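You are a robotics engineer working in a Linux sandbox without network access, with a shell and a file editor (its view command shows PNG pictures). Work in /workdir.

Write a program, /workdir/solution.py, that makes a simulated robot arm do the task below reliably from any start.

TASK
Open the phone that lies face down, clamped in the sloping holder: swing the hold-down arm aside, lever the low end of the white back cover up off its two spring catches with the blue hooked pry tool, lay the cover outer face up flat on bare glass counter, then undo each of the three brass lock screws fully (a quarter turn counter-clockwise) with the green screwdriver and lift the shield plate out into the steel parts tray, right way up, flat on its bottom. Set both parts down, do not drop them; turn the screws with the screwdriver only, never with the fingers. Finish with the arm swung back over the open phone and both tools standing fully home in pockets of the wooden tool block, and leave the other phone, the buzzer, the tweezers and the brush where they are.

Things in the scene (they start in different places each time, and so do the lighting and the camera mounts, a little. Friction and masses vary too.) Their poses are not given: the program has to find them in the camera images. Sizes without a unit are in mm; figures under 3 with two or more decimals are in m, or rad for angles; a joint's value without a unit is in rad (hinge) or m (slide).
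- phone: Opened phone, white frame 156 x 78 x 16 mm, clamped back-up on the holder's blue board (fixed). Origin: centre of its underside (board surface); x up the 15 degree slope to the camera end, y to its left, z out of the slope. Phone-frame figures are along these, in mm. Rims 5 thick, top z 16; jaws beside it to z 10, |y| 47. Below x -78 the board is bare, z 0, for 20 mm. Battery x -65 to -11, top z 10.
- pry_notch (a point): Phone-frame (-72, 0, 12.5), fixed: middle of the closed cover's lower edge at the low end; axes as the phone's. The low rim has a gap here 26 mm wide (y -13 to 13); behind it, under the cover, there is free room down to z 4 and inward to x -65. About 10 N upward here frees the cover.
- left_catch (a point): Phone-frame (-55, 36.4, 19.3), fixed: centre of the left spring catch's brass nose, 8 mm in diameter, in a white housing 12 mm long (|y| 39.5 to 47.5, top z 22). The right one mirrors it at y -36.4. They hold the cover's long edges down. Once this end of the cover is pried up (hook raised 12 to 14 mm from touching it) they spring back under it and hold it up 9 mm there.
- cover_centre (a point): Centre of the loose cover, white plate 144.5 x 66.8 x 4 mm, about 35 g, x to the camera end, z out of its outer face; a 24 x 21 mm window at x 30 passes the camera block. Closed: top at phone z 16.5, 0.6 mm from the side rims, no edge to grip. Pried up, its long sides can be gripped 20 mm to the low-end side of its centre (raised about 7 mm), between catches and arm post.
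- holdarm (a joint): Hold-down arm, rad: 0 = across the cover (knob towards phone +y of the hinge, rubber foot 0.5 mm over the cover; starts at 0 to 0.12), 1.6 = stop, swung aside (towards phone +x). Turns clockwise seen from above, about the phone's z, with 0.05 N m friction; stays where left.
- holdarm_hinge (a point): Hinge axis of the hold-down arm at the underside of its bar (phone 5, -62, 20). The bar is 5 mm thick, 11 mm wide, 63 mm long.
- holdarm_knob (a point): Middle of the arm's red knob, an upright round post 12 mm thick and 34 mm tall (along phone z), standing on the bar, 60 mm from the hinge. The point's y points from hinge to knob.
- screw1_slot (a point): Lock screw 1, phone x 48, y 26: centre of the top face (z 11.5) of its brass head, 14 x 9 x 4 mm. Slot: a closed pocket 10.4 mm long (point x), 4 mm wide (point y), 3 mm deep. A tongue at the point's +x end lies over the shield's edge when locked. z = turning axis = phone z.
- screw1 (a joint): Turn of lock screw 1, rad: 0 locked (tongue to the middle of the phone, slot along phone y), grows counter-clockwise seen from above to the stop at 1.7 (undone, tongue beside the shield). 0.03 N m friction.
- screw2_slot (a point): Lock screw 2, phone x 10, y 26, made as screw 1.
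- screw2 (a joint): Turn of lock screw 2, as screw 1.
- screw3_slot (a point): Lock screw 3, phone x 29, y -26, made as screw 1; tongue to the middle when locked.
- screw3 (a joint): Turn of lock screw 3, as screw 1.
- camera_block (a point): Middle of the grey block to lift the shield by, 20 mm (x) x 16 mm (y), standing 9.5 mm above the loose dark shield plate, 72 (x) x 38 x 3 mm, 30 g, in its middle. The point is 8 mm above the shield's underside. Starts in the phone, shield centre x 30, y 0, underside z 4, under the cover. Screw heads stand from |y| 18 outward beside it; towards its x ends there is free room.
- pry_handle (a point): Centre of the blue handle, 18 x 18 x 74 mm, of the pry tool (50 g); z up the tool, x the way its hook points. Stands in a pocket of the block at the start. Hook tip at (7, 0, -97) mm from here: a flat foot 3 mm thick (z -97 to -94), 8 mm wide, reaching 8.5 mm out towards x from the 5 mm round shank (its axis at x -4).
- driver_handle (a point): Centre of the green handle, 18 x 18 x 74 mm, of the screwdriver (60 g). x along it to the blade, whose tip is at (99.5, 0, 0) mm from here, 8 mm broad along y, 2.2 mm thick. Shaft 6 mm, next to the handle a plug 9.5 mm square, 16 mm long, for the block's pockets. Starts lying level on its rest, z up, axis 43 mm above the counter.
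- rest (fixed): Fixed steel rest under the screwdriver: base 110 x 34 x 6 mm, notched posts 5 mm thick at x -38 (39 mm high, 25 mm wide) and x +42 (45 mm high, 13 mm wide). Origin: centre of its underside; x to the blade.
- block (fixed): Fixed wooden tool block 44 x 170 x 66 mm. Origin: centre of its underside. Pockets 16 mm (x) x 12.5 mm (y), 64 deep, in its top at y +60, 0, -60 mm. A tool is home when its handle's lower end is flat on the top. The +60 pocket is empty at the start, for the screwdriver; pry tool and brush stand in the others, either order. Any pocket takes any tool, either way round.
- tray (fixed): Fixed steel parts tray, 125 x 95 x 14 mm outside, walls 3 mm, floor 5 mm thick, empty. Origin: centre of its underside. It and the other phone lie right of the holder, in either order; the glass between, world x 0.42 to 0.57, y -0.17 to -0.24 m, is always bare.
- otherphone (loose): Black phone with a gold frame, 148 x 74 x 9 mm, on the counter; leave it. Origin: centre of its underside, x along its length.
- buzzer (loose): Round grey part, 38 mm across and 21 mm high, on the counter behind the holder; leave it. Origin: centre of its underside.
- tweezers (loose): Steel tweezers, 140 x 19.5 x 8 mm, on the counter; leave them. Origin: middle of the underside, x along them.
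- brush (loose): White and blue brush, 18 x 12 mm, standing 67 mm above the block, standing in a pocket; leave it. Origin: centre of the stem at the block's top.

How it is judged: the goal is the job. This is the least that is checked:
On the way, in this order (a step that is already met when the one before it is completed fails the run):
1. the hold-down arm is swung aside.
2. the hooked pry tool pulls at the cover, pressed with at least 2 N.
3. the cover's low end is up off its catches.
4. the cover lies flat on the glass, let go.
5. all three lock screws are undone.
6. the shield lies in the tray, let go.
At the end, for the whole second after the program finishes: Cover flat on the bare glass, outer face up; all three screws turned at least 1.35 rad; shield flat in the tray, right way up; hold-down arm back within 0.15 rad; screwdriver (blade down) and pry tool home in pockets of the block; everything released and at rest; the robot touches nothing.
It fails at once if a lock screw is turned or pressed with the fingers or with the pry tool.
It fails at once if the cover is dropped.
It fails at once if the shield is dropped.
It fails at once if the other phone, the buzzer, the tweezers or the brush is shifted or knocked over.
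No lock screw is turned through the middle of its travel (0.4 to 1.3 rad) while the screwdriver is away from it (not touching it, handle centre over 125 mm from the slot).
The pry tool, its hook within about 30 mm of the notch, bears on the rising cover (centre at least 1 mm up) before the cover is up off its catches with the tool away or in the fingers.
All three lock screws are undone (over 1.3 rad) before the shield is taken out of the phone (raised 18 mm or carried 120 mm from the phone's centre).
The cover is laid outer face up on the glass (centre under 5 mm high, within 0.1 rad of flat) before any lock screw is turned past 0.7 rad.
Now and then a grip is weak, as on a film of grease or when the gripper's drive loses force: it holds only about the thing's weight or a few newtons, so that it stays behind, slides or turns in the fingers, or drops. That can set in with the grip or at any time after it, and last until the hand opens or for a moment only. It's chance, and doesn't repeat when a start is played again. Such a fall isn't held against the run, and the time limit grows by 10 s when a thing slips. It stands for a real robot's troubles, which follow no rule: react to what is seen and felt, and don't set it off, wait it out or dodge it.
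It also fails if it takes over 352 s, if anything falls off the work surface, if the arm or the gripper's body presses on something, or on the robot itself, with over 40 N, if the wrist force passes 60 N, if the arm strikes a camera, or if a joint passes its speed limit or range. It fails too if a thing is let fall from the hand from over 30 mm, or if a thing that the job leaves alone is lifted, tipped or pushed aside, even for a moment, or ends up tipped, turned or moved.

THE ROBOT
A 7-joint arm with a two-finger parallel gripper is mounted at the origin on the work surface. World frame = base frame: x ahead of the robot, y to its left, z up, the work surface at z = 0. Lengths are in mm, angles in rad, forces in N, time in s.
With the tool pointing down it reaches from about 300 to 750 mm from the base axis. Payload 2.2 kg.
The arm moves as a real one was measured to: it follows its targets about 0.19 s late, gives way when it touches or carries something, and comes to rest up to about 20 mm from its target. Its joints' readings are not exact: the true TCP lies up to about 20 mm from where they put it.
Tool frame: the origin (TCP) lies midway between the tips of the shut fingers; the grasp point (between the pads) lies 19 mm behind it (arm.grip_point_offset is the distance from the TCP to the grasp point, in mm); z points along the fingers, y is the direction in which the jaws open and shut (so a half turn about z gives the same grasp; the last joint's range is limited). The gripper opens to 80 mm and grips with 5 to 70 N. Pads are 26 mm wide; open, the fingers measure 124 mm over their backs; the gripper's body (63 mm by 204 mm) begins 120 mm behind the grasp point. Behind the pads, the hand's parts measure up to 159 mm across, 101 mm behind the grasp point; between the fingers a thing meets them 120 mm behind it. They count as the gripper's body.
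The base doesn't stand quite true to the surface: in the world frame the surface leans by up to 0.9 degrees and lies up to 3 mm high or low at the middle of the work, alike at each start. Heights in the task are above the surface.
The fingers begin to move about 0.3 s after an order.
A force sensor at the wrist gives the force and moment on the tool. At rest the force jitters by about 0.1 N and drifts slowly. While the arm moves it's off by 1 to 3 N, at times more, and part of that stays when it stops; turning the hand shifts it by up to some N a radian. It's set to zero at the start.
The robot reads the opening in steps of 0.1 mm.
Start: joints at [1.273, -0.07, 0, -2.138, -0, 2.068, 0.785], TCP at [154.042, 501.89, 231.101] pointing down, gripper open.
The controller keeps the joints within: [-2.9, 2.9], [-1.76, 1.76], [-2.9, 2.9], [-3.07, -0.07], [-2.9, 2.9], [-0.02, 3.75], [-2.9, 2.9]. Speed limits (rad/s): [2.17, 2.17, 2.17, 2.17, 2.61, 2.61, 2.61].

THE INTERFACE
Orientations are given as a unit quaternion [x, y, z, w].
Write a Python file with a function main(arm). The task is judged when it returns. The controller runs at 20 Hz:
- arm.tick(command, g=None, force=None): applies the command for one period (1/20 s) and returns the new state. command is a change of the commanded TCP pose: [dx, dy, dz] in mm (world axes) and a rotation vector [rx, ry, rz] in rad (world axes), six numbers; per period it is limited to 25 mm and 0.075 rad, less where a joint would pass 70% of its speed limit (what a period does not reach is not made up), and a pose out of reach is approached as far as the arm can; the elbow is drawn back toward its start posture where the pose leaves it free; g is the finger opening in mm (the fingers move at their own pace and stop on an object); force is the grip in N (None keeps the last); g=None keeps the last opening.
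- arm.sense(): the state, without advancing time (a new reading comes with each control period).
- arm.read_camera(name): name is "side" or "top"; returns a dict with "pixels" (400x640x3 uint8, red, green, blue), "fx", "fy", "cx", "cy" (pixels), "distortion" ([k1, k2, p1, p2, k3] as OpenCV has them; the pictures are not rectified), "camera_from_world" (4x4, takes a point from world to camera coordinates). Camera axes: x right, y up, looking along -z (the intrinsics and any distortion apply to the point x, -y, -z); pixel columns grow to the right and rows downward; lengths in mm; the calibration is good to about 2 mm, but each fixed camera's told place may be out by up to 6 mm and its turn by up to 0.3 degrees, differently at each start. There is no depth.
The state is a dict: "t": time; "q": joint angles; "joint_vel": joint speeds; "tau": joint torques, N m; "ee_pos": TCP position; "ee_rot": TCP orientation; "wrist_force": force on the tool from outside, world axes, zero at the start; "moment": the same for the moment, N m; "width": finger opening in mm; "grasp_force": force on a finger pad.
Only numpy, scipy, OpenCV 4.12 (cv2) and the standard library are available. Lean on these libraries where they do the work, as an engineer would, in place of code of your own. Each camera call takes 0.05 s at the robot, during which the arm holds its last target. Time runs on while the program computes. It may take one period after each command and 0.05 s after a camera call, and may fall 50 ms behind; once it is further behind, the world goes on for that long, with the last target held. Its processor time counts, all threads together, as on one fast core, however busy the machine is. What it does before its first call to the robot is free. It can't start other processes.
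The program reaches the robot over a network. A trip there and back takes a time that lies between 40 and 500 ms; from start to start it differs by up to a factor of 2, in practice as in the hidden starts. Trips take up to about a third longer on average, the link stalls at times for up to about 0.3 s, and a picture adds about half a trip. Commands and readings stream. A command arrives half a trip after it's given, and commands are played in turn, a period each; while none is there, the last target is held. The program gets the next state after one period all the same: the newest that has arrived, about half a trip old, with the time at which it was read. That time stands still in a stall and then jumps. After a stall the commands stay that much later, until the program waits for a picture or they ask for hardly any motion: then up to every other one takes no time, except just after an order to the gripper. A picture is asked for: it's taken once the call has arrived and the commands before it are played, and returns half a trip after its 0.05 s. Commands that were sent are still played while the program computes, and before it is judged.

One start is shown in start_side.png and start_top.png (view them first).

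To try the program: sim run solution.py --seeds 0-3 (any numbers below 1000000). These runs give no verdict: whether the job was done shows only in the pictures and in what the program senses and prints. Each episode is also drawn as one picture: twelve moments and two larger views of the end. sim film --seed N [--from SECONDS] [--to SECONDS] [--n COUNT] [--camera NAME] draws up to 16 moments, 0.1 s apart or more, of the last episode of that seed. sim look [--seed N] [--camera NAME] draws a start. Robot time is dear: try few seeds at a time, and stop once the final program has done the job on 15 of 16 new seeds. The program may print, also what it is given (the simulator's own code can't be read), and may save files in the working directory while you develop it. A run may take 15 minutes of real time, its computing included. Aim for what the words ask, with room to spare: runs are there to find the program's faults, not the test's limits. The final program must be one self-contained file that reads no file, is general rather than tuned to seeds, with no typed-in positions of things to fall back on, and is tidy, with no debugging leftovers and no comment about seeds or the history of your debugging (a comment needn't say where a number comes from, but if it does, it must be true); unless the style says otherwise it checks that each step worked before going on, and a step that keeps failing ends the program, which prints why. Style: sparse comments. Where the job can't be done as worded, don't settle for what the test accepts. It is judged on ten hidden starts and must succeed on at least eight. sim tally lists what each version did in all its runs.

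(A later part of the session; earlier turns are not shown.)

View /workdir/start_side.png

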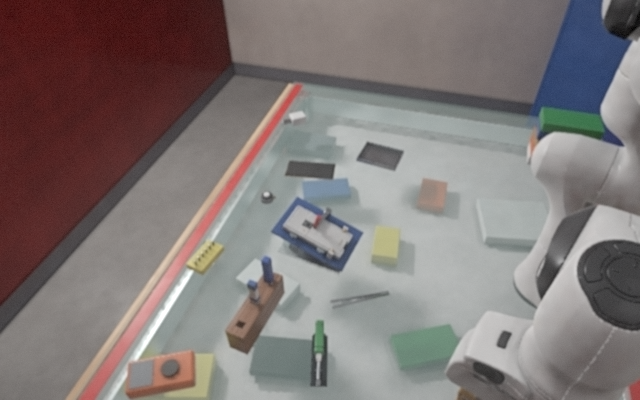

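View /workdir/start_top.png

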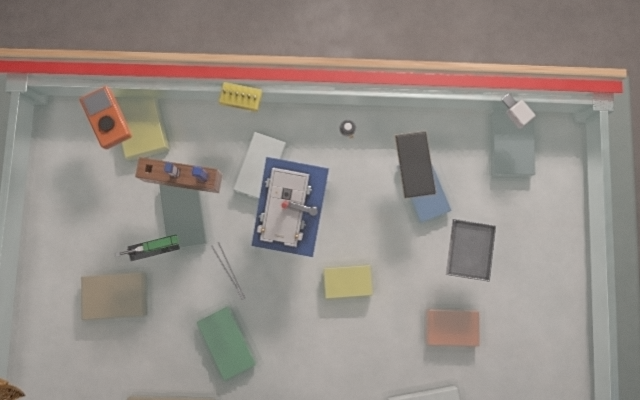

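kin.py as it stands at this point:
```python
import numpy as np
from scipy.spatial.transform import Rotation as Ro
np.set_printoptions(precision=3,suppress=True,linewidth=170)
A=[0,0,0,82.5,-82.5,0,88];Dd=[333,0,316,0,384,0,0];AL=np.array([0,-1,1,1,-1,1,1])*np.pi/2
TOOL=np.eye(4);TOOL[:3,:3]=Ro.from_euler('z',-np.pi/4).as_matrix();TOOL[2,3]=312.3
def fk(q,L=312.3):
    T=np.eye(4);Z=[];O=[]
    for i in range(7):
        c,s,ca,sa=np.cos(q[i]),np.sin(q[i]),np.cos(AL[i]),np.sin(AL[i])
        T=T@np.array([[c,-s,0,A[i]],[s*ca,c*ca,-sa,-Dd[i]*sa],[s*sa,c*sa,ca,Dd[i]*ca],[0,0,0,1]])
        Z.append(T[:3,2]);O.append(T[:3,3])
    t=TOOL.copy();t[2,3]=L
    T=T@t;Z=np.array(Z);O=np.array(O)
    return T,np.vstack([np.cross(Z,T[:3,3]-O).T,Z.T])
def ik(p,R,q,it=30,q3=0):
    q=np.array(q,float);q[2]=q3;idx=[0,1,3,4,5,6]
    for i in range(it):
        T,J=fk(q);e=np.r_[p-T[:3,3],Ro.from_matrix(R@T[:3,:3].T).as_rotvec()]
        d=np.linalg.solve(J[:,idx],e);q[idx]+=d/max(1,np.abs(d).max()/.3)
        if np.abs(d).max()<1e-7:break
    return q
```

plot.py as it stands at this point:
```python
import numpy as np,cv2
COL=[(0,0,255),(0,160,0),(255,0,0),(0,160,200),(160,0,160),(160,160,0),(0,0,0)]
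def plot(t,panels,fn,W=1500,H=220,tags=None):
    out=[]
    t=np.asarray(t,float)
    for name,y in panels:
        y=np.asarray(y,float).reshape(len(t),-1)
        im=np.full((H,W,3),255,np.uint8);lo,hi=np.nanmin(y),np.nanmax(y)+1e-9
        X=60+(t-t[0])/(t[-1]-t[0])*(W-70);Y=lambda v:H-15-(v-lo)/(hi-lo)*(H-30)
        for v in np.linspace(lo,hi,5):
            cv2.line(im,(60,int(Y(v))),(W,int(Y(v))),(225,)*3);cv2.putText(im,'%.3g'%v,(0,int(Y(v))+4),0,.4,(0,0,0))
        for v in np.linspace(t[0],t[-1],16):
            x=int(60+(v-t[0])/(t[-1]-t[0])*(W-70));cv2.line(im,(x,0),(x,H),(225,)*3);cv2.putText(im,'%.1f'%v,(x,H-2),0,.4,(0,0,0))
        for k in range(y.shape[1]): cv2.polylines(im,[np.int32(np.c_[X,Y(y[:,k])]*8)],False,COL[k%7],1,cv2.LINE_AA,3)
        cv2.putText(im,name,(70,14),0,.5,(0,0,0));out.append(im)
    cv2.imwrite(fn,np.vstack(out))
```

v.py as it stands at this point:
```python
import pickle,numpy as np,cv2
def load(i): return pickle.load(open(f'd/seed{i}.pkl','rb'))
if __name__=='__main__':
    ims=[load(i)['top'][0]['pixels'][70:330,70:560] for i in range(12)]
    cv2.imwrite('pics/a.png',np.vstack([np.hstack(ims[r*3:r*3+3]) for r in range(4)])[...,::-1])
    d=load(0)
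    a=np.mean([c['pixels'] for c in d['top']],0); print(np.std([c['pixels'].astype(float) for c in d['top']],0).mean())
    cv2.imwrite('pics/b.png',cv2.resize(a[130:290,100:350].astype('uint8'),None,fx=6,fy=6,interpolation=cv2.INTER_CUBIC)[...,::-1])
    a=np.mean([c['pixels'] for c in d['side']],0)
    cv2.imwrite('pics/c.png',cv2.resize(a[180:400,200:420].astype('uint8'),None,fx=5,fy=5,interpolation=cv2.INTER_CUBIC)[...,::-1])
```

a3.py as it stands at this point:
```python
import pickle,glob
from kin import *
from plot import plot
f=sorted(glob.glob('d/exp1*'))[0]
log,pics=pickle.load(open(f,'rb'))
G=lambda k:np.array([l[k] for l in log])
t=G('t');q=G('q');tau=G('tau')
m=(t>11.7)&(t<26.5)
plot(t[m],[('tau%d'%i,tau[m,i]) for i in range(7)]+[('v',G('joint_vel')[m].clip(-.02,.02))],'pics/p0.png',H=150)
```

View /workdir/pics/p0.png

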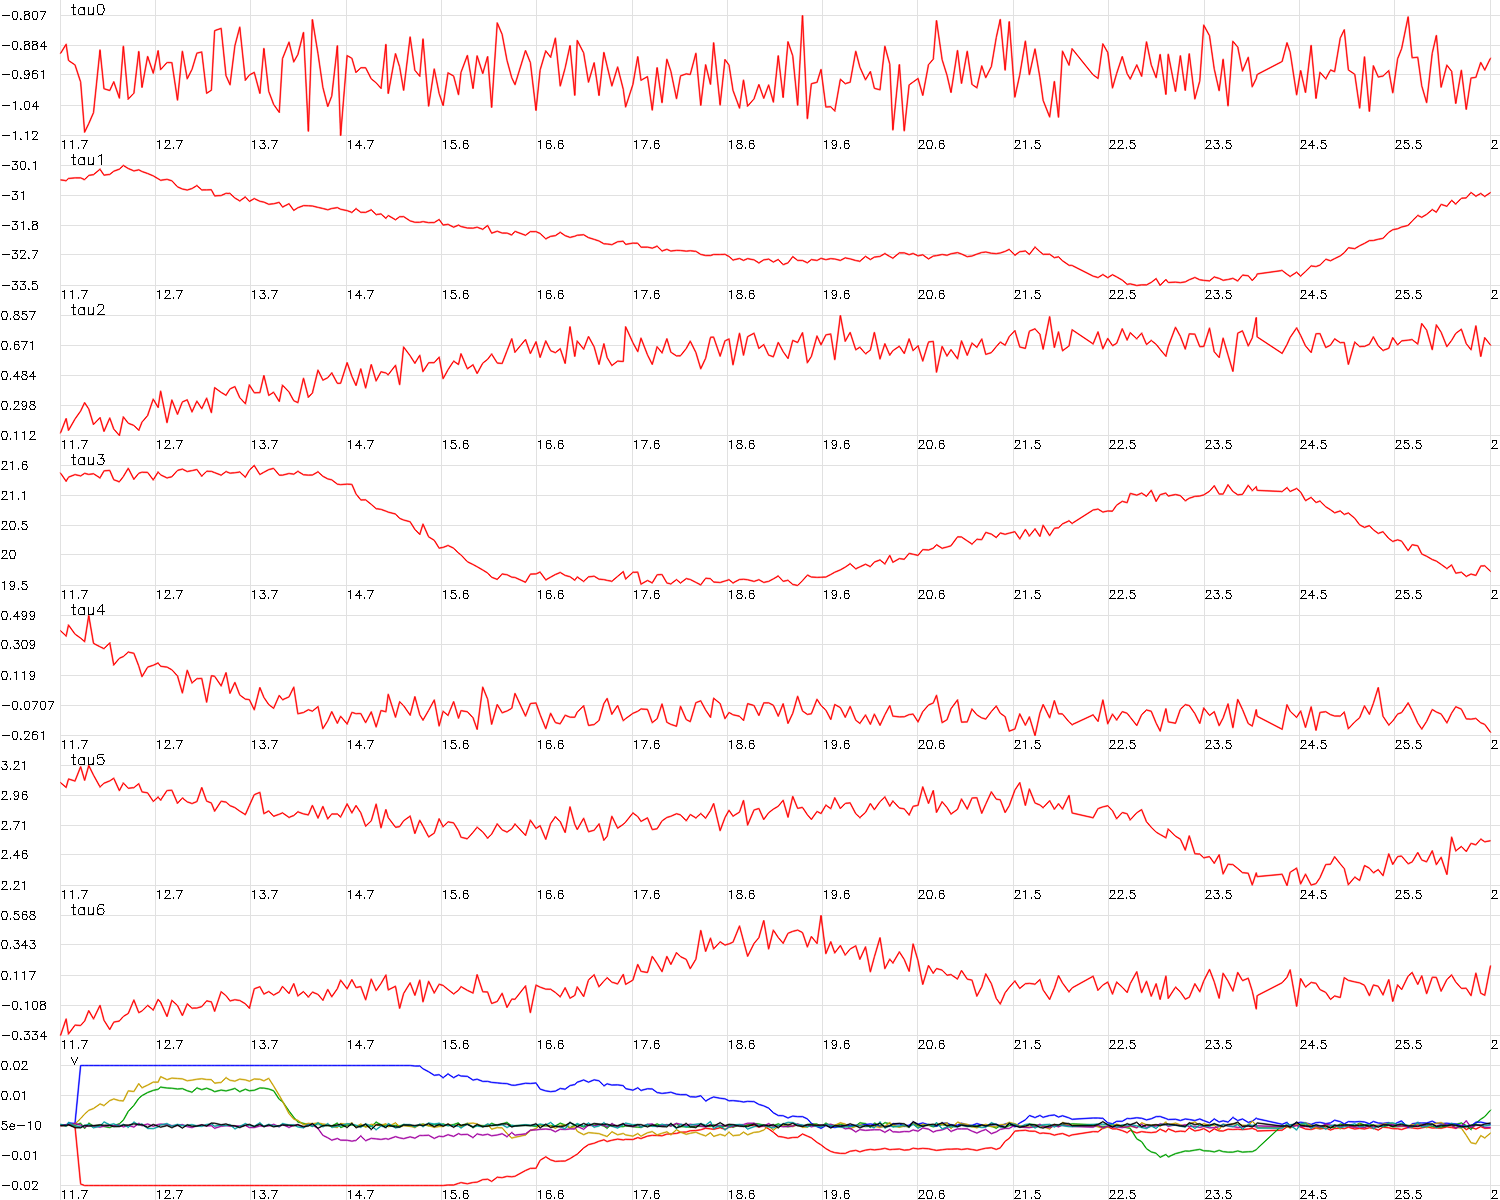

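```bash
cd /workdir; cat > exp2.py <<'E'
import numpy as np, cv2, pickle, time, os
from scipy.spatial.transform import Rotation as Ro
POSES=[ # x y z  tilt_y tilt_x yaw open
(350,400,330,-.9,0,0,0),(350,400,330,-.9,0,1.57,0),(380,400,450,-1.0,.6,1.57,80),(380,400,450,-1.0,.6,0,80),
(590,330,220,-.78,0,0,0),(560,300,220,-.7,0,1.57,0),(440,330,130,0,.78,1.57,0),(440,330,130,0,.7,0,0),
(590,260,200,0,0,1.57,0),(590,260,200,0,0,0,0),(440,330,110,0,0,1.57,0),
(560,40,190,-.26,0,1.57,0),(560,40,190,-.26,0,0,0),(560,40,190,-.26,0,-1.57,0),(650,40,190,-.7,0,0,0),(650,0,190,-.7,0,1.57,0),
(500,-200,70,0,0,1.57,0),(500,-200,70,0,0,0,0),(500,-200,70,0,-.6,1.57,0),(500,-200,90,0,.6,1.57,0),(650,-250,90,-.6,0,0,0),(650,-250,90,0,0,1.57,0),
(490,-340,80,0,0,1.57,0),(490,-340,80,-.5,-.3,.8,0),(400,-150,80,0,-.6,1.57,0),(400,100,130,0,.6,1.57,0),(400,100,130,.4,0,0,0),(450,150,200,0,-.5,1.57,0)]
def main(arm):
    log=[];pics=[]
    s=arm.sense()
    C=dict(p=np.array([154.042, 501.89, 231.101]),R=Ro.from_euler('z',1.273)*Ro.from_quat([1,0,0,0]),tag='')
    def tick(d,g=None):
        d=np.array(d,float)
        C['p']=C['p']+d[:3];C['R']=Ro.from_rotvec(d[3:])*C['R']
        s=arm.tick(d,g); log.append(dict(s,cp=C['p'].copy(),cq=C['R'].as_quat(),tag=C['tag'])); return s
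    def wait(n,g=None):
        for i in range(n): s=tick(np.zeros(6),g)
        return s
    def move(p,R,g=None):
        d=np.r_[np.array(p)-C['p'],(R*C['R'].inv()).as_rotvec()]
        T=max(1,np.linalg.norm(d[:3])/180,np.linalg.norm(d[3:])/.6)
        n=int(T*20);u=np.linspace(0,1,n+1);u=u*u*(3-2*u)
        for k in np.diff(u): tick(d*k,g)
    def snap():
        a=arm.read_camera('top');b=arm.read_camera('side');s=wait(1)
        pics.append(dict(s=s,top=a,side=b))
    D=Ro.from_quat([1,0,0,0])
    snap()
    for x,y,z,ty,tx,yaw,g in POSES:
        move([x,y,z],Ro.from_rotvec([tx,ty,0])*Ro.from_euler('z',yaw)*D,g);wait(16);snap()
    move([520,50,220],Ro.from_euler('y',-.26)*D);wait(60)
    C['tag']='wig';w=np.array([1.1,1.5,.8,1.3,.9,1.7]);a=np.array([8,8,8,.04,.04,.05])
    for i in range(300): tick(a*(np.sin(w*(i+1)*.05)-np.sin(w*i*.05)))
    pickle.dump((log,pics),open('d/exp2_%d.pkl'%os.getpid(),'wb'));print(os.getpid())
E
sim run exp2.py --seeds 2-4
```

```text
seed 2: ran (132.02 s, 0.07 s of it while the program computed)
  peaks (forces smoothed over 0.04 s; joint_speed as a share of its limit): {'wrist_N': 1.71, 'joint_speed': 0.71}
  printed:
    7304
seed 3: ran (132.08 s, 0.06 s of it while the program computed)
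  peaks (forces smoothed over 0.04 s; joint_speed as a share of its limit): {'wrist_N': 1.49, 'joint_speed': 0.71}
  printed:
    7307
seed 4: ran (126.29 s, 0.11 s of it while the program computed)
  peaks (forces smoothed over 0.04 s; joint_speed as a share of its limit): {'wrist_N': 1.34, 'joint_speed': 0.71}
  printed:
    7306
seed 2 drawn, picture: /workdir/pics/film_19_2.png
seed 3 drawn, picture: /workdir/pics/film_19_3.png
seed 4 drawn, picture: /workdir/pics/film_19_4.png
3 run
```

```bash
cd /workdir; mv d/exp2_7304.pkl d/e2_2.pkl; mv d/exp2_7307.pkl d/e2_3.pkl; mv d/exp2_7306.pkl d/e2_4.pkl
cat > cam.py <<'E'
import numpy as np,cv2
def proj(c,P):
    T=c['camera_from_world'];X=np.asarray(P,float)@T[:3,:3].T+T[:3,3]
    x=X[...,0]/-X[...,2];y=X[...,1]/X[...,2];k=1+c['distortion'][0]*(x*x+y*y)
    return np.stack([c['fx']*x*k+c['cx'],c['fy']*y*k+c['cy']],-1)
E
cat > a4.py <<'E'
import pickle,cv2
from kin import *
from cam import *
log,pics=pickle.load(open('d/e2_2.pkl','rb'))
tiles=[]
for i,p in enumerate(pics[1:]):
    T,_=fk(p['s']['q']);print(i,p['s']['q'],p['s']['ee_pos'],p['s']['width'])
    for n in('top','side'):
        c=proj(p[n],T[:3,3]-50*T[:3,2]);S=2.
        M=np.array([[S,0,100-c[0]*S],[0,S,100-c[1]*S]])
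        im=cv2.warpAffine(p[n]['pixels'],M,(200,200),flags=cv2.INTER_CUBIC)
        u=proj(p[n],T[:3,3])*S+M[:,2];cv2.circle(im,tuple(np.int32(u)),2,(255,0,0),-1);cv2.putText(im,str(i),(0,12),0,.5,(0,0,255));tiles.append(im)
cv2.imwrite('pics/a.png',np.vstack([np.hstack(tiles[r*8:r*8+8]) for r in range(7)])[...,::-1])
E
python3 a4.py
```

View /workdir/pics/a.png

```text
0 [ 0.801 -0.406  0.358 -2.486 -0.923  2.291  2.486] [347.61  401.784 322.727] 0.441
1 [ 0.958 -0.394  0.222 -2.486 -0.984  2.246  0.999] [345.969 401.395 323.721] 0.441
2 [ 0.727 -0.677  0.045 -2.632 -1.349  2.938  1.197] [383.828 402.056 445.855] 79.968
3 [ 0.356 -0.765  0.416 -2.749 -0.558  3.153  2.19 ] [380.429 403.058 442.693] 79.968
4 [-1.146 -0.359  1.676 -2.332 -0.616  3.002  2.031] [584.433 329.611 219.459] 0.441
5 [-0.344 -0.087  0.879 -2.382 -0.915  2.817  0.57 ] [552.724 302.603 221.312] 0.441
6 [ 0.355 -0.044  0.132 -2.483  1.072  2.627 -1.202] [459.963 318.315 148.026] 0.441
7 [ 0.358  0.115  0.019 -2.229  0.77   2.259  0.508] [462.56  321.909 147.472] 0.441
8 [ 0.46   0.318  0.017 -1.679 -0.221  2.015 -0.252] [607.861 254.429 218.02 ] 0.441
9 [ 0.506  0.585 -0.121 -1.23  -0.004  1.627  1.108] [614.426 253.177 217.682] 0.441
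10 [ 0.643  0.194  0.06  -2.093 -0.275  2.245  0.057] [463.315 327.415 126.755] 0.441
11 [ 0.271 -0.093 -0.15  -2.362 -0.434  2.579 -0.348] [584.814  33.962 206.948] 0.441
12 [ 0.161  0.04  -0.043 -2.098 -0.192  2.232  0.951] [582.372  31.909 209.135] 0.441
13 [ 0.053  0.053 -0.062 -2.087  0.187  2.224  2.137] [583.134  30.76  206.003] 0.441
14 [ 0.083  0.082 -0.011 -2.219 -0.506  2.769  1.3  ] [670.688  33.315 210.648] 0.441
15 [-0.02   0.082 -0.07  -2.251 -1.788  3.04   0.907] [668.024  -6.591 206.478] 0.441
16 [-0.245  0.062 -0.036 -2.442 -0.246  2.812 -0.879] [ 551.944 -164.312  113.395] 0.441
17 [-0.08   0.3   -0.092 -1.979 -0.323  2.156  0.742] [ 553.571 -168.386  113.539] 0.441
18 [ 0.071  0.177 -0.107 -2.344 -1.288  2.389  0.135] [ 555.95  -166.59   109.976] 0.441
19 [-0.396  0.142 -0.057 -2.209  0.608  2.355 -1.635] [ 548.601 -167.71   130.511] 0.441
20 [ 0.078  0.418 -0.361 -1.961 -0.089  2.768  0.647] [ 701.865 -215.089  131.769] 0.441
21 [-0.252  0.423 -0.011 -1.86  -0.286  2.597 -0.863] [ 700.527 -213.673  131.863] 0.441
22 [-0.423  0.172 -0.082 -2.281 -0.227  2.771 -1.128] [ 542.977 -310.453  118.281] 0.441
23 [-0.176  0.166 -0.387 -2.336 -1.694  3.01   0.896] [ 541.857 -300.844  116.488] 0.441
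24 [ 0.048 -0.028  0.071 -2.566 -1.124  2.259 -0.094] [ 461.697 -113.706  117.842] 0.441
25 [ 0.406 -0.286 -0.288 -2.608  0.501  2.468 -1.242] [454.632 133.124 172.887] 0.441
26 [ 0.264  0.389  0.023 -1.69  -0.019  1.501  0.763] [456.827 129.154 169.519] 0.441
27 [ 0.651  0.2    0.034 -1.868 -0.618  1.675 -0.18 ] [504.312 186.923 241.282] 0.441
```

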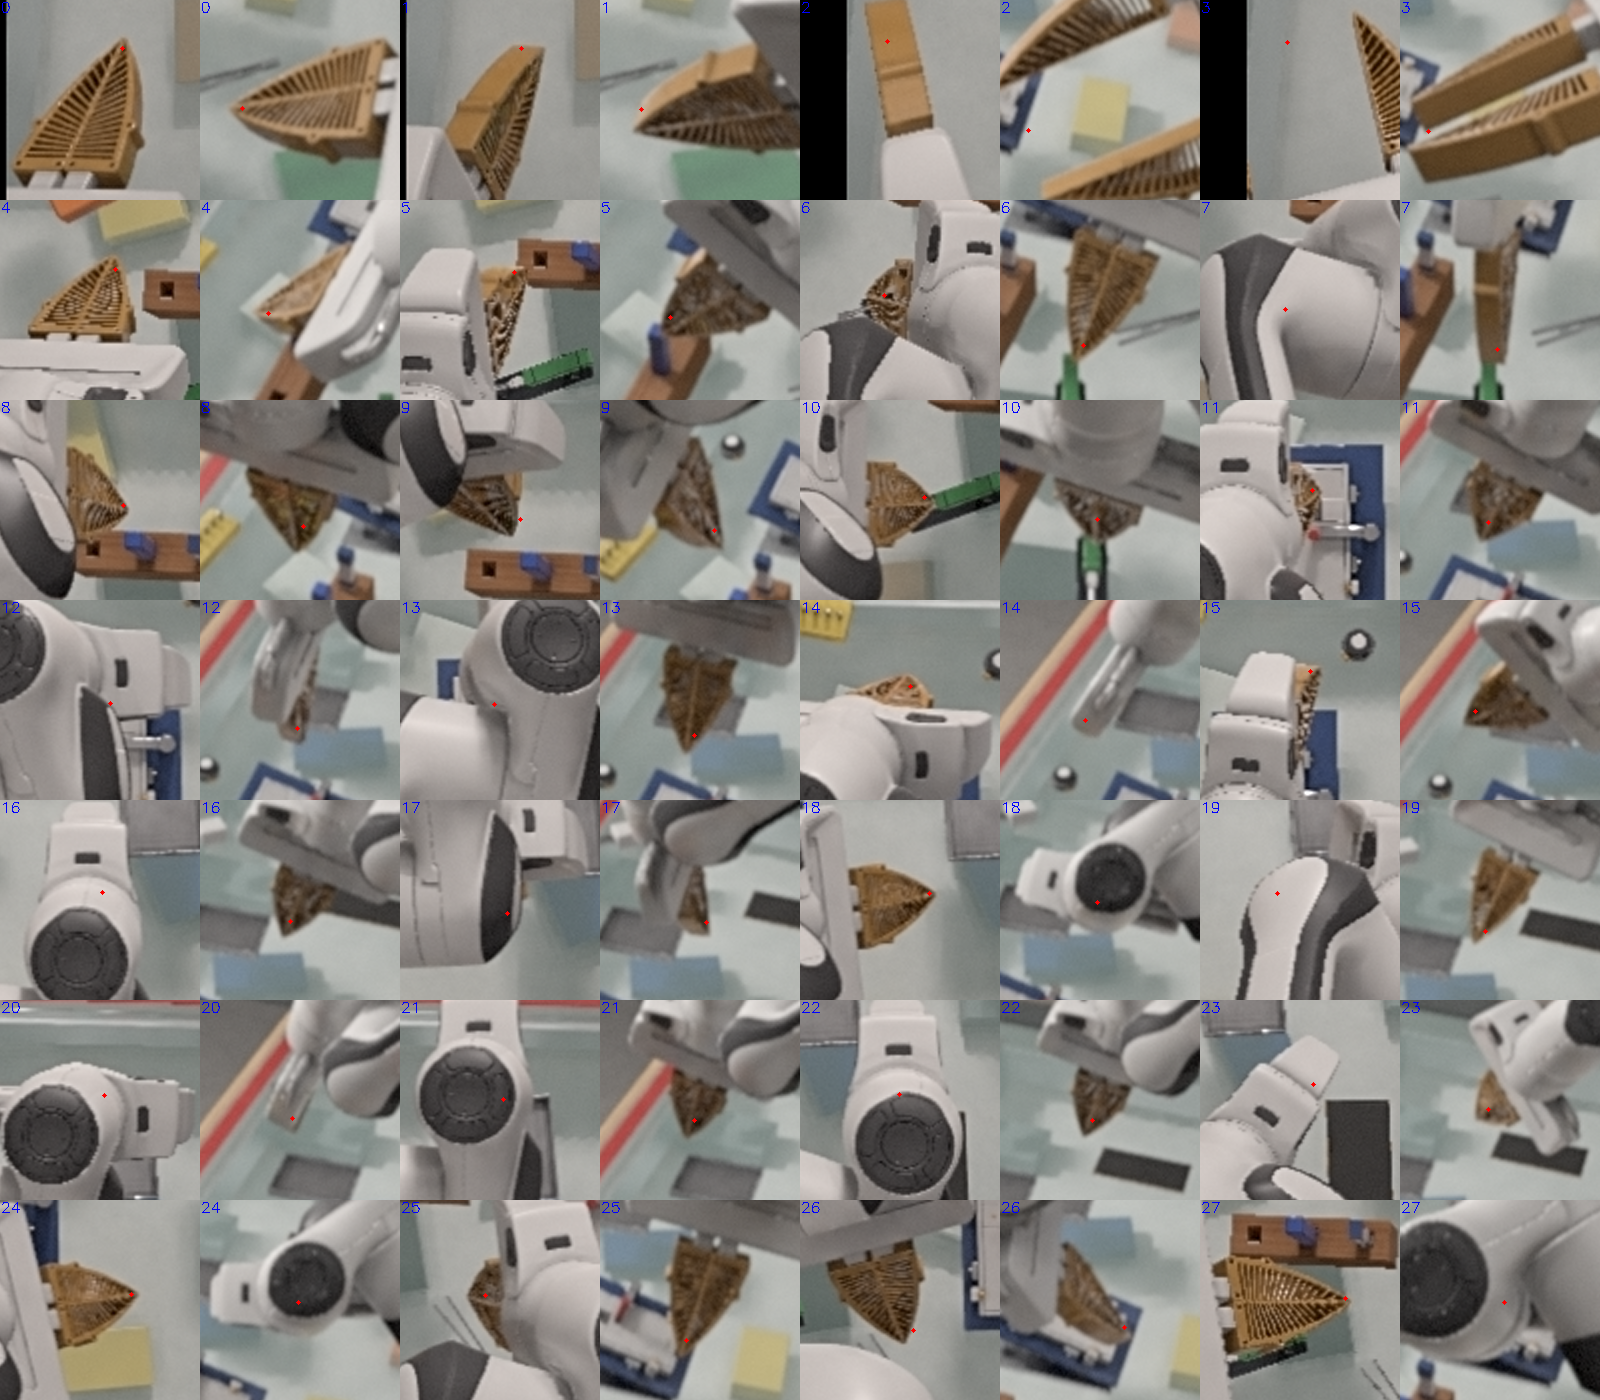

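```bash
cd /workdir; cat > a5.py <<'E'
import pickle,glob
from kin import *
from plot import plot
from scipy.optimize import least_squares
Q0=np.array([1.273, -0.07, 0, -2.138, -0, 2.068, 0.785])
def frames(q):
    T=np.eye(4);o=[]
    for i in range(7):
        c,s,ca,sa=np.cos(q[i]),np.sin(q[i]),np.cos(AL[i]),np.sin(AL[i])
        T=T@np.array([[c,-s,0,A[i]],[s*ca,c*ca,-sa,-Dd[i]*sa],[s*sa,c*sa,ca,Dd[i]*ca],[0,0,0,1]]);o.append(T)
    return o
def greg(q):
    F=frames(q);Y=np.zeros((7,7,4));g=np.array([0,0,9.81])
    for j in range(7):
        w=np.cross(g,F[j][:3,2])
        for l in range(j,7):
            Y[j,l,0]=w@(F[l][:3,3]-F[j][:3,3])/1000;Y[j,l,1:]=w@F[l][:3,:3]
    return Y.reshape(7,28)
def replica(log,k,mode=0):
    q=Q0.copy();out=[];pp=None
    T0=fk(Q0)[0];pp=np.array([154.042, 501.89, 231.101]);Rp=Ro.from_quat(log[0]['cq'])
    for l in log:
        T,J=fk(q);R=Ro.from_quat(l['cq']);p=T[:3,3]+l['cp']-pp;Rt=(R*Rp.inv()).as_matrix()@T[:3,:3];pp=l['cp'];Rp=R
        J[:3]/=1000;n=np.linalg.svd(J)[2][-1]
        q=q+(n*n[2]*k*(0-q[2]) if mode==0 else n/n[2]*k*(0-q[2]))
        for it in range(3):
            T,J=fk(q);J[:3]/=1000;e=np.r_[(p-T[:3,3])/1000,Ro.from_matrix(Rt@T[:3,:3].T).as_rotvec()]
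            q=q+np.linalg.pinv(J)@e
        out.append(q)
    return np.array(out)
if __name__=='__main__':
  log,pics=pickle.load(open(sorted(glob.glob('d/exp1*'))[0],'rb'))
  G=lambda k:np.array([l[k] for l in log])
  t=G('t');q=G('q')
  R=[replica(log,k,m)[:,2] for k,m in((.03,0),(.04,0),(.05,0),(.02,1))]
  plot(np.arange(len(t)),[('q3',np.c_[q[:,2],np.array(R).T])],'pics/p0.png',H=800)
E
python3 a5.py
```

View /workdir/pics/p0.png

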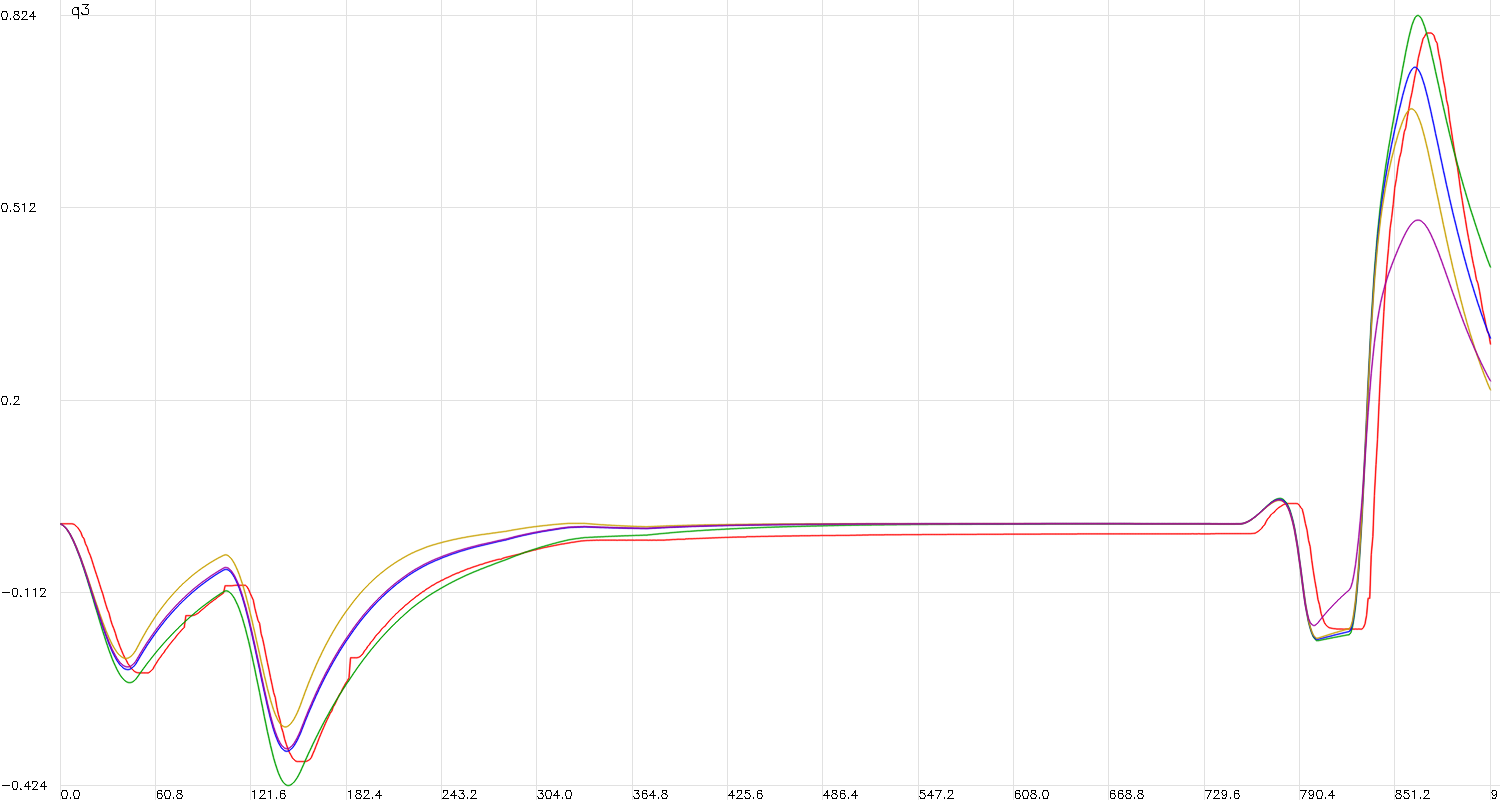

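```bash
cd /workdir; cat > a6.py <<'E'
from a5 import *
logs=[pickle.load(open(f,'rb'))[0] for f in sorted(glob.glob('d/exp1*'))]
data=[]
for log in logs:
    G=lambda k:np.array([l[k] for l in log])
    qc=replica(log,.04);t=G('t');q=G('q');v=G('joint_vel');tau=G('tau')
    gaps=np.flatnonzero(np.abs(np.diff(t)-.05)>.04)
    ok=np.array([np.all((i-gaps>14)|(i-gaps<-2)) for i in range(len(t))])&(np.arange(len(t))<800)&(np.abs(v).max(1)<.1)
    data.append(dict(qc=qc,q=q[ok],v=v[ok],tau=tau[ok],i=np.flatnonzero(ok),Y=np.array([greg(x) for x in q[ok]]),J=np.array([fk(x,107)[1] for x in q[ok]]),J2=np.array([fk(x)[1] for x in q[ok]])))
def res(x,full=False):
    Kq=x[:7];Kx=np.r_[[x[7]/1e6]*3,[x[8]]*3];Dq=x[9:16];Dx=np.r_[[x[16]/1e6]*3,[x[17]]*3];r=[];Y=[]
    for n,d in enumerate(data):
        J=d['J']+(d['J2']-d['J'])*x[18]
        qc=np.stack([np.interp(d['i']-x[19+n],np.arange(len(d['qc'])),d['qc'][:,j]) for j in range(7)],1)+x[21:28]
        e=qc-d['q']
        u=Kq*e-Dq*d['v']+np.einsum('nij,ni->nj',J,Kx*np.einsum('nij,nj->ni',J,e)-Dx*np.einsum('nij,nj->ni',J,d['v']))
        r.append(d['tau']-u);Y.append(d['Y'])
    r=np.concatenate(r).ravel();Y=np.concatenate(Y).reshape(-1,28)
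    w=np.linalg.lstsq(Y,r,rcond=1e-5)[0];r=r-Y@w
    return (r,w) if full else np.r_[r,(x[9:18]-x0[9:18])*.3]
x0=np.r_[40,30,50,25,35,25,10,400,15,4,6,5,5,3,2,1,37,2,0,4,4,np.zeros(7)].astype(float)
print(res(x0,1)[0].reshape(-1,7).std(0))
s=least_squares(res,x0,x_scale='jac');print(s.x[:21],s.x[21:]*1000);r,w=res(s.x,1);print(r.reshape(-1,7).std(0))
E
python3 a6.py
```

```text
[0.296 0.249 0.358 0.138 0.122 0.077 0.066]
[ 23.498  26.586  28.086  25.166  41.56   25.092  10.543 402.943  15.173   7.341   7.149   5.638   5.016   3.234   2.058   1.266  36.611   0.907  -0.036   5.379   4.574] [-11.743  -3.53    9.153   4.223   6.258 -33.699  -7.026]
[0.104 0.109 0.091 0.082 0.077 0.067 0.06 ]
```

```bash
cd /workdir; cat > a7.py <<'E'
from a5 import *
for f in ['d/e2_2.pkl','d/e2_3.pkl','d/e2_4.pkl']:
    log=pickle.load(open(f,'rb'))[0]
    G=lambda k:np.array([l[k] for l in log])
    t=G('t');q=G('q');v=G('joint_vel');tau=G('tau')
    ok=np.r_[False,(np.abs(np.diff(t)[1:]-.05)<.03)&(np.abs(np.diff(t)[:-1]-.05)<.03),False]
    a=np.zeros_like(v);a[1:-1]=(v[2:]-v[:-2])/(t[2:]-t[:-2]+1e-9)[:,None]
    ok&=np.abs(a).max(1)<.5
    X=[];y=[];jj=[]
    for i in np.flatnonzero(ok):
        Y=greg(q[i])
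        for j in range(7):
            if .004<abs(v[i,j])<.3:
                e=np.eye(7)[j];X.append(np.r_[Y[j],e*np.sign(v[i,j]),e*v[i,j],e,np.outer(e,a[i]).ravel(),e*np.sign(v[i,j])*(abs(tau[i,j])-np.abs(tau[:,j]).mean())]);y.append(tau[i,j]);jj.append(j)
    X=np.array(X);y=np.array(y);jj=np.array(jj);w=np.linalg.lstsq(X,y,rcond=1e-5)[0];r=y-X@w
    print('Fc',w[28:35],'\nFv',w[35:42],'\nb',w[42:49],'\nM',np.diag(w[49:98].reshape(7,7)),'\nload',w[98:],'\nres',np.array([r[jj==j].std() for j in range(7)]))
E
python3 a7.py
cat >> a6.py <<'E'
for free in ([19,20],[18,19,20],[19,20,22,24,26],list(range(9))+[19,20]):
    def f(z):
        x=x0.copy();x[free]=z;return res(x)
    s=least_squares(f,x0[free],x_scale='jac');x=x0.copy();x[free]=s.x;print(s.x,res(x,1)[0].reshape(-1,7).std(0))
E
python3 a6.py
```

```text
Fc [0.694 1.111 0.733 0.951 0.714 0.847 0.401] 
Fv [-0.09   0.105 -0.39  -0.034 -0.082 -0.036  0.006] 
b [-0.047 -0.889 -0.139 -0.219  0.116 -0.059  0.013] 
M [0.346 1.794 1.382 0.839 0.041 0.052 0.036] 
load [ 0.859  0.014  0.021  0.017  0.011 -0.012  1.081] 
res [0.053 0.083 0.098 0.072 0.06  0.064 0.028]
Fc [0.685 1.1   0.732 0.957 0.709 0.838 0.403] 
Fv [-0.032  0.146 -0.274  0.02  -0.039  0.036 -0.022] 
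b [-0.023 -0.994 -0.139 -0.197  0.117 -0.067  0.014] 
M [0.198 1.662 1.389 0.773 0.039 0.018 0.04 ] 
load [ 0.938  0.014  0.02   0.016  0.003 -0.019  1.104] 
res [0.038 0.083 0.093 0.074 0.062 0.089 0.03 ]
Fc [0.683 1.106 0.729 0.948 0.717 0.835 0.4  ] 
Fv [-0.04   0.082 -0.402  0.064 -0.135  0.046  0.003] 
b [-0.023 -1.141 -0.131 -0.057  0.126 -0.054  0.013] 
M [ 0.206  1.697  1.485  0.796  0.014 -0.009  0.031] 
load [ 0.937  0.014  0.023  0.015  0.003 -0.024  1.162] 
res [0.038 0.08  0.097 0.078 0.063 0.088 0.028]
[0.296 0.249 0.358 0.138 0.122 0.077 0.066]
[ 23.498  26.586  28.086  25.166  41.56   25.092  10.543 402.943  15.173   7.341   7.149   5.638   5.016   3.234   2.058   1.266  36.611   0.907  -0.036   5.379   4.574] [-11.743  -3.53    9.153   4.223   6.258 -33.699  -7.026]
[0.104 0.109 0.091 0.082 0.077 0.067 0.06 ]
[5.663 4.825] [0.225 0.158 0.276 0.081 0.106 0.071 0.061]
[0.317 5.67  4.831] [0.225 0.135 0.266 0.103 0.116 0.094 0.061]
[ 5.673  4.854 -0.004  0.071  0.388] [0.231 0.144 0.265 0.082 0.101 0.075 0.061]
[ 43.631  26.933  28.929  24.931  34.603  25.213   6.039 399.882  16.186   5.43    4.616] [0.252 0.113 0.096 0.077 0.067 0.067 0.064]
```

```bash
cd /workdir; cat > a8.py <<'E'
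from a5 import *
import glob
X=[];y=[];jj=[];vv=[]
for f in ['d/e2_2.pkl','d/e2_3.pkl','d/e2_4.pkl']+glob.glob('d/exp1*'):
    log=pickle.load(open(f,'rb'))[0]
    G=lambda k:np.array([l[k] for l in log])
    t=G('t');q=G('q');v=G('joint_vel');tau=G('tau')
    ok=np.r_[False,(np.abs(np.diff(t)[1:]-.05)<.03)&(np.abs(np.diff(t)[:-1]-.05)<.03),False]
    a=np.zeros_like(v);a[1:-1]=(v[2:]-v[:-2])/(t[2:]-t[:-2]+1e-9)[:,None]
    ok&=(np.abs(a).max(1)<.25)&(np.abs(v).max(1)<.35)&~np.isin(G('tag'),['down','up','m3'])
    for i in np.flatnonzero(ok):
        Y=greg(q[i])
        for j in range(7):
            if .003<abs(v[i,j]):
                e=np.eye(7)[j];X.append(np.r_[Y[j],e*np.sign(v[i,j]),e*v[i,j],np.outer(e,a[i]).ravel()]);y.append(tau[i,j]);jj.append(j);vv.append(v[i,j])
X=np.array(X);y=np.array(y);jj=np.array(jj);vv=np.array(vv);w=np.linalg.lstsq(X,y,rcond=1e-5)[0];r=y-X@w
print('Fc',w[28:35],'\nFv',w[35:42],'\nres',np.array([r[jj==j].std() for j in range(7)]))
for j in range(7):
    B=[-.3,-.1,-.03,-.01,0,.01,.03,.1,.3];fr=r+X[:,28:42]@w[28:42]
    print(j,np.array([fr[(jj==j)&(vv>a)&(vv<b)].mean() for a,b in zip(B,B[1:])]))
np.save('d/gw.npy',w[:28]);gw=w[:28]
log=pickle.load(open(sorted(glob.glob('d/exp1*'))[1],'rb'))[0]
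t=G('t');q=G('q');v=G('joint_vel');tau=G('tau');qc=replica(log,.04)
Kq=np.array([40,30,50,25,35,25,10.]);Kx=np.r_[[400e-6]*3,[15]*3];Dq=np.array([4,6,5,5,3,2,1.]);Dx=np.r_[[37e-6]*3,[2]*3]
est=[]
for i in range(len(t)):
    J=fk(q[i],107)[1];K=np.diag(Kq)+J.T@(Kx[:,None]*J);D=np.diag(Dq)+J.T@(Dx[:,None]*J)
    est.append(q[i]+np.linalg.solve(K,tau[i]-greg(q[i])@gw+D@v[i]))
est=np.array(est);d=est[5:]-qc[:-5]
plot(np.arange(len(d)),[('j%d'%j,d[:,j].clip(-.03,.03)) for j in range(7)],'pics/p0.png',H=150)
E
python3 a8.py
```

View /workdir/pics/p0.png

```text
Fc [0.934 1.13  0.63  0.945 0.699 0.839 0.437] 
Fv [-0.703 -0.048  0.176  0.764  0.157 -0.074  0.083] 
res [0.156 0.088 0.113 0.074 0.063 0.08  0.069]
0 [-0.863 -0.998 -1.04  -1.01   0.5    0.529  0.479  0.552]
1 [-1.234 -1.118 -1.147 -1.11   1.148  1.133  1.095    nan]
2 [-0.708 -0.846 -0.817 -0.802  0.604  0.607  0.58   0.673]
3 [-1.107 -0.984 -0.971 -0.944  0.943  0.96   0.983    nan]
4 [-0.753 -0.701 -0.684 -0.678  0.738  0.728  0.718  0.72 ]
5 [   nan -0.827 -0.853 -0.848  0.821  0.832  0.837  0.792]
6 [-0.51  -0.411 -0.416 -0.397  0.467  0.474  0.473  0.452]
/workdir/a8.py:20: RuntimeWarning: Mean of empty slice.
  print(j,np.array([fr[(jj==j)&(vv>a)&(vv<b)].mean() for a,b in zip(B,B[1:])]))
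numpy/_core/_methods.py:144: RuntimeWarning: invalid value encountered in scalar divide
  ret = ret.dtype.type(ret / rcount)
```

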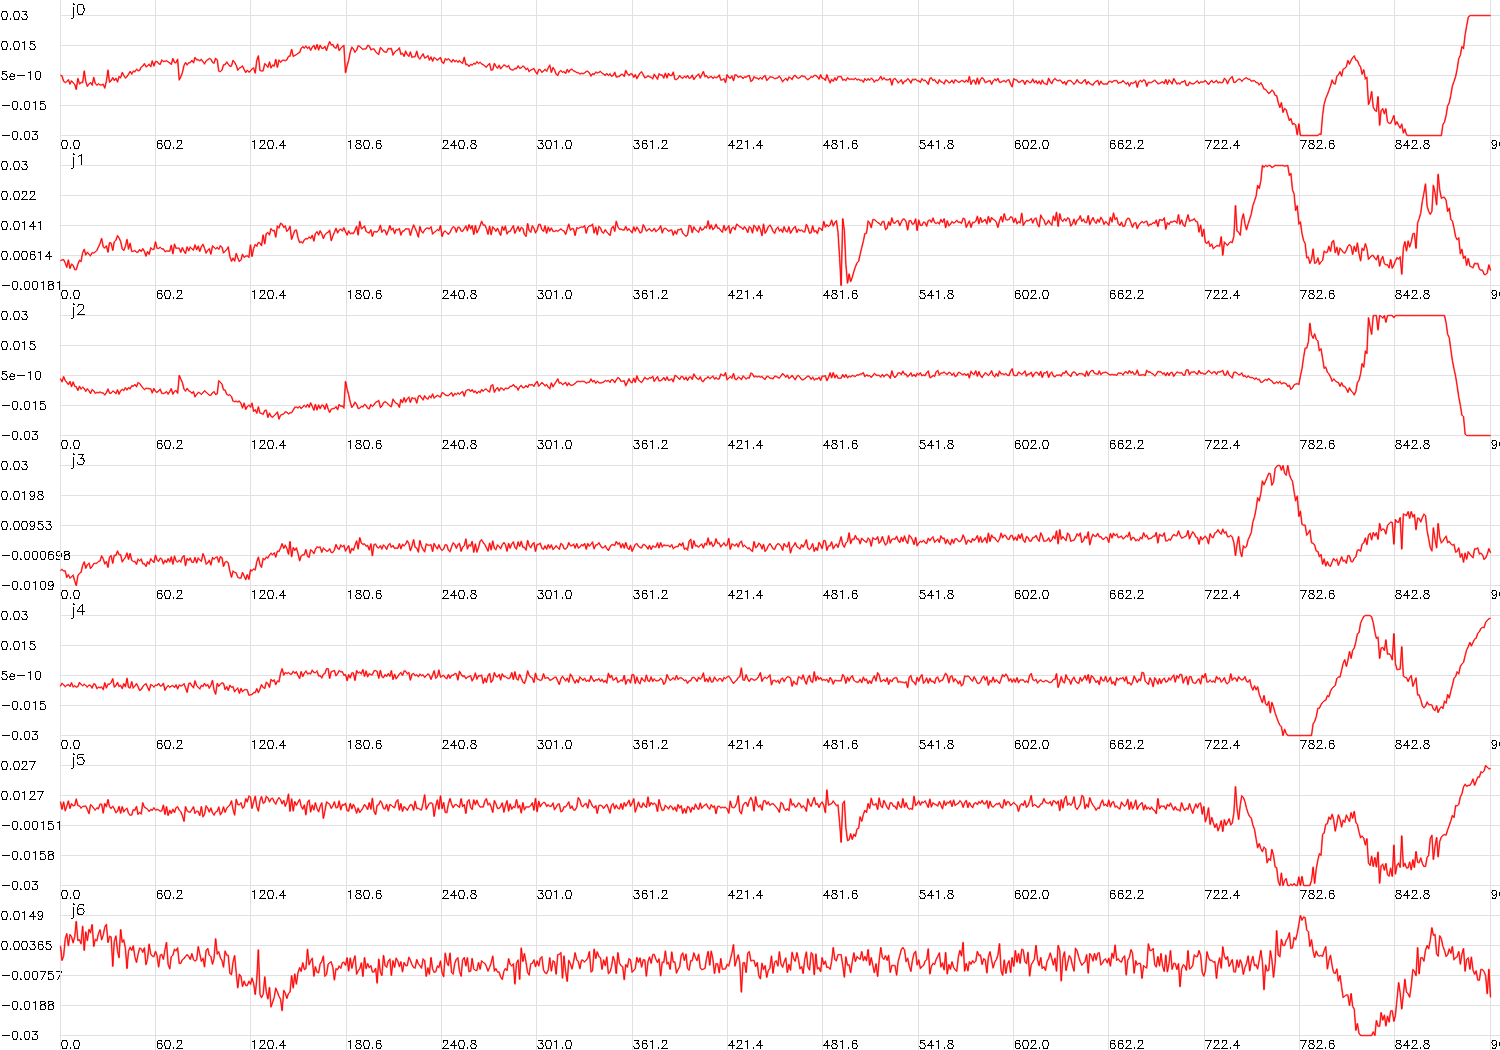

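```bash
cd /workdir; cat > a9.py <<'E'
import pickle,cv2
from kin import *
from cam import *
print(fk([1.273, -0.07, 0, -2.138, -0, 2.068, 0.785])[0])
rows=[]
for sd in (2,3):
  log,pics=pickle.load(open(f'd/e2_{sd}.pkl','rb'));tiles=[]
  for i,n,plane in[(0,'top',0),(0,'side',0),(27,'top',0),(2,'top',1)]:
    p=pics[i+1];T,_=fk(p['s']['q']);c=p[n];C=np.linalg.inv(c['camera_from_world'])[:3,3];Cl=T[:3,:3].T@(C-T[:3,3])
    a,z=np.meshgrid(np.arange(-50,50,.25),np.arange(15,-135,-.25))
    P=np.stack([a*0+13*np.sign(Cl[0]),a,z],-1) if plane==0 else np.stack([a,np.sign(Cl[1])*(40-z*.27),z],-1)
    u=proj(c,P@T[:3,:3].T+T[:3,3]).astype('f4');im=cv2.remap(c['pixels'],u[...,0],u[...,1],cv2.INTER_CUBIC)
    im[20::40,::3]=(0,0,255);im[::3,::40]=(0,0,255);im[60,:]=(255,0,0);im[:,200]=(255,0,0);tiles.append(im)
  rows.append(np.hstack(tiles))
cv2.imwrite('pics/a.png',np.vstack(rows)[...,::-1])
E
python3 a9.py
```

View /workdir/pics/a.png

```text
[[  0.293   0.956   0.    154.058]
 [  0.956  -0.293   0.    501.941]
 [  0.      0.     -1.    231.051]
 [  0.      0.      0.      1.   ]]
```

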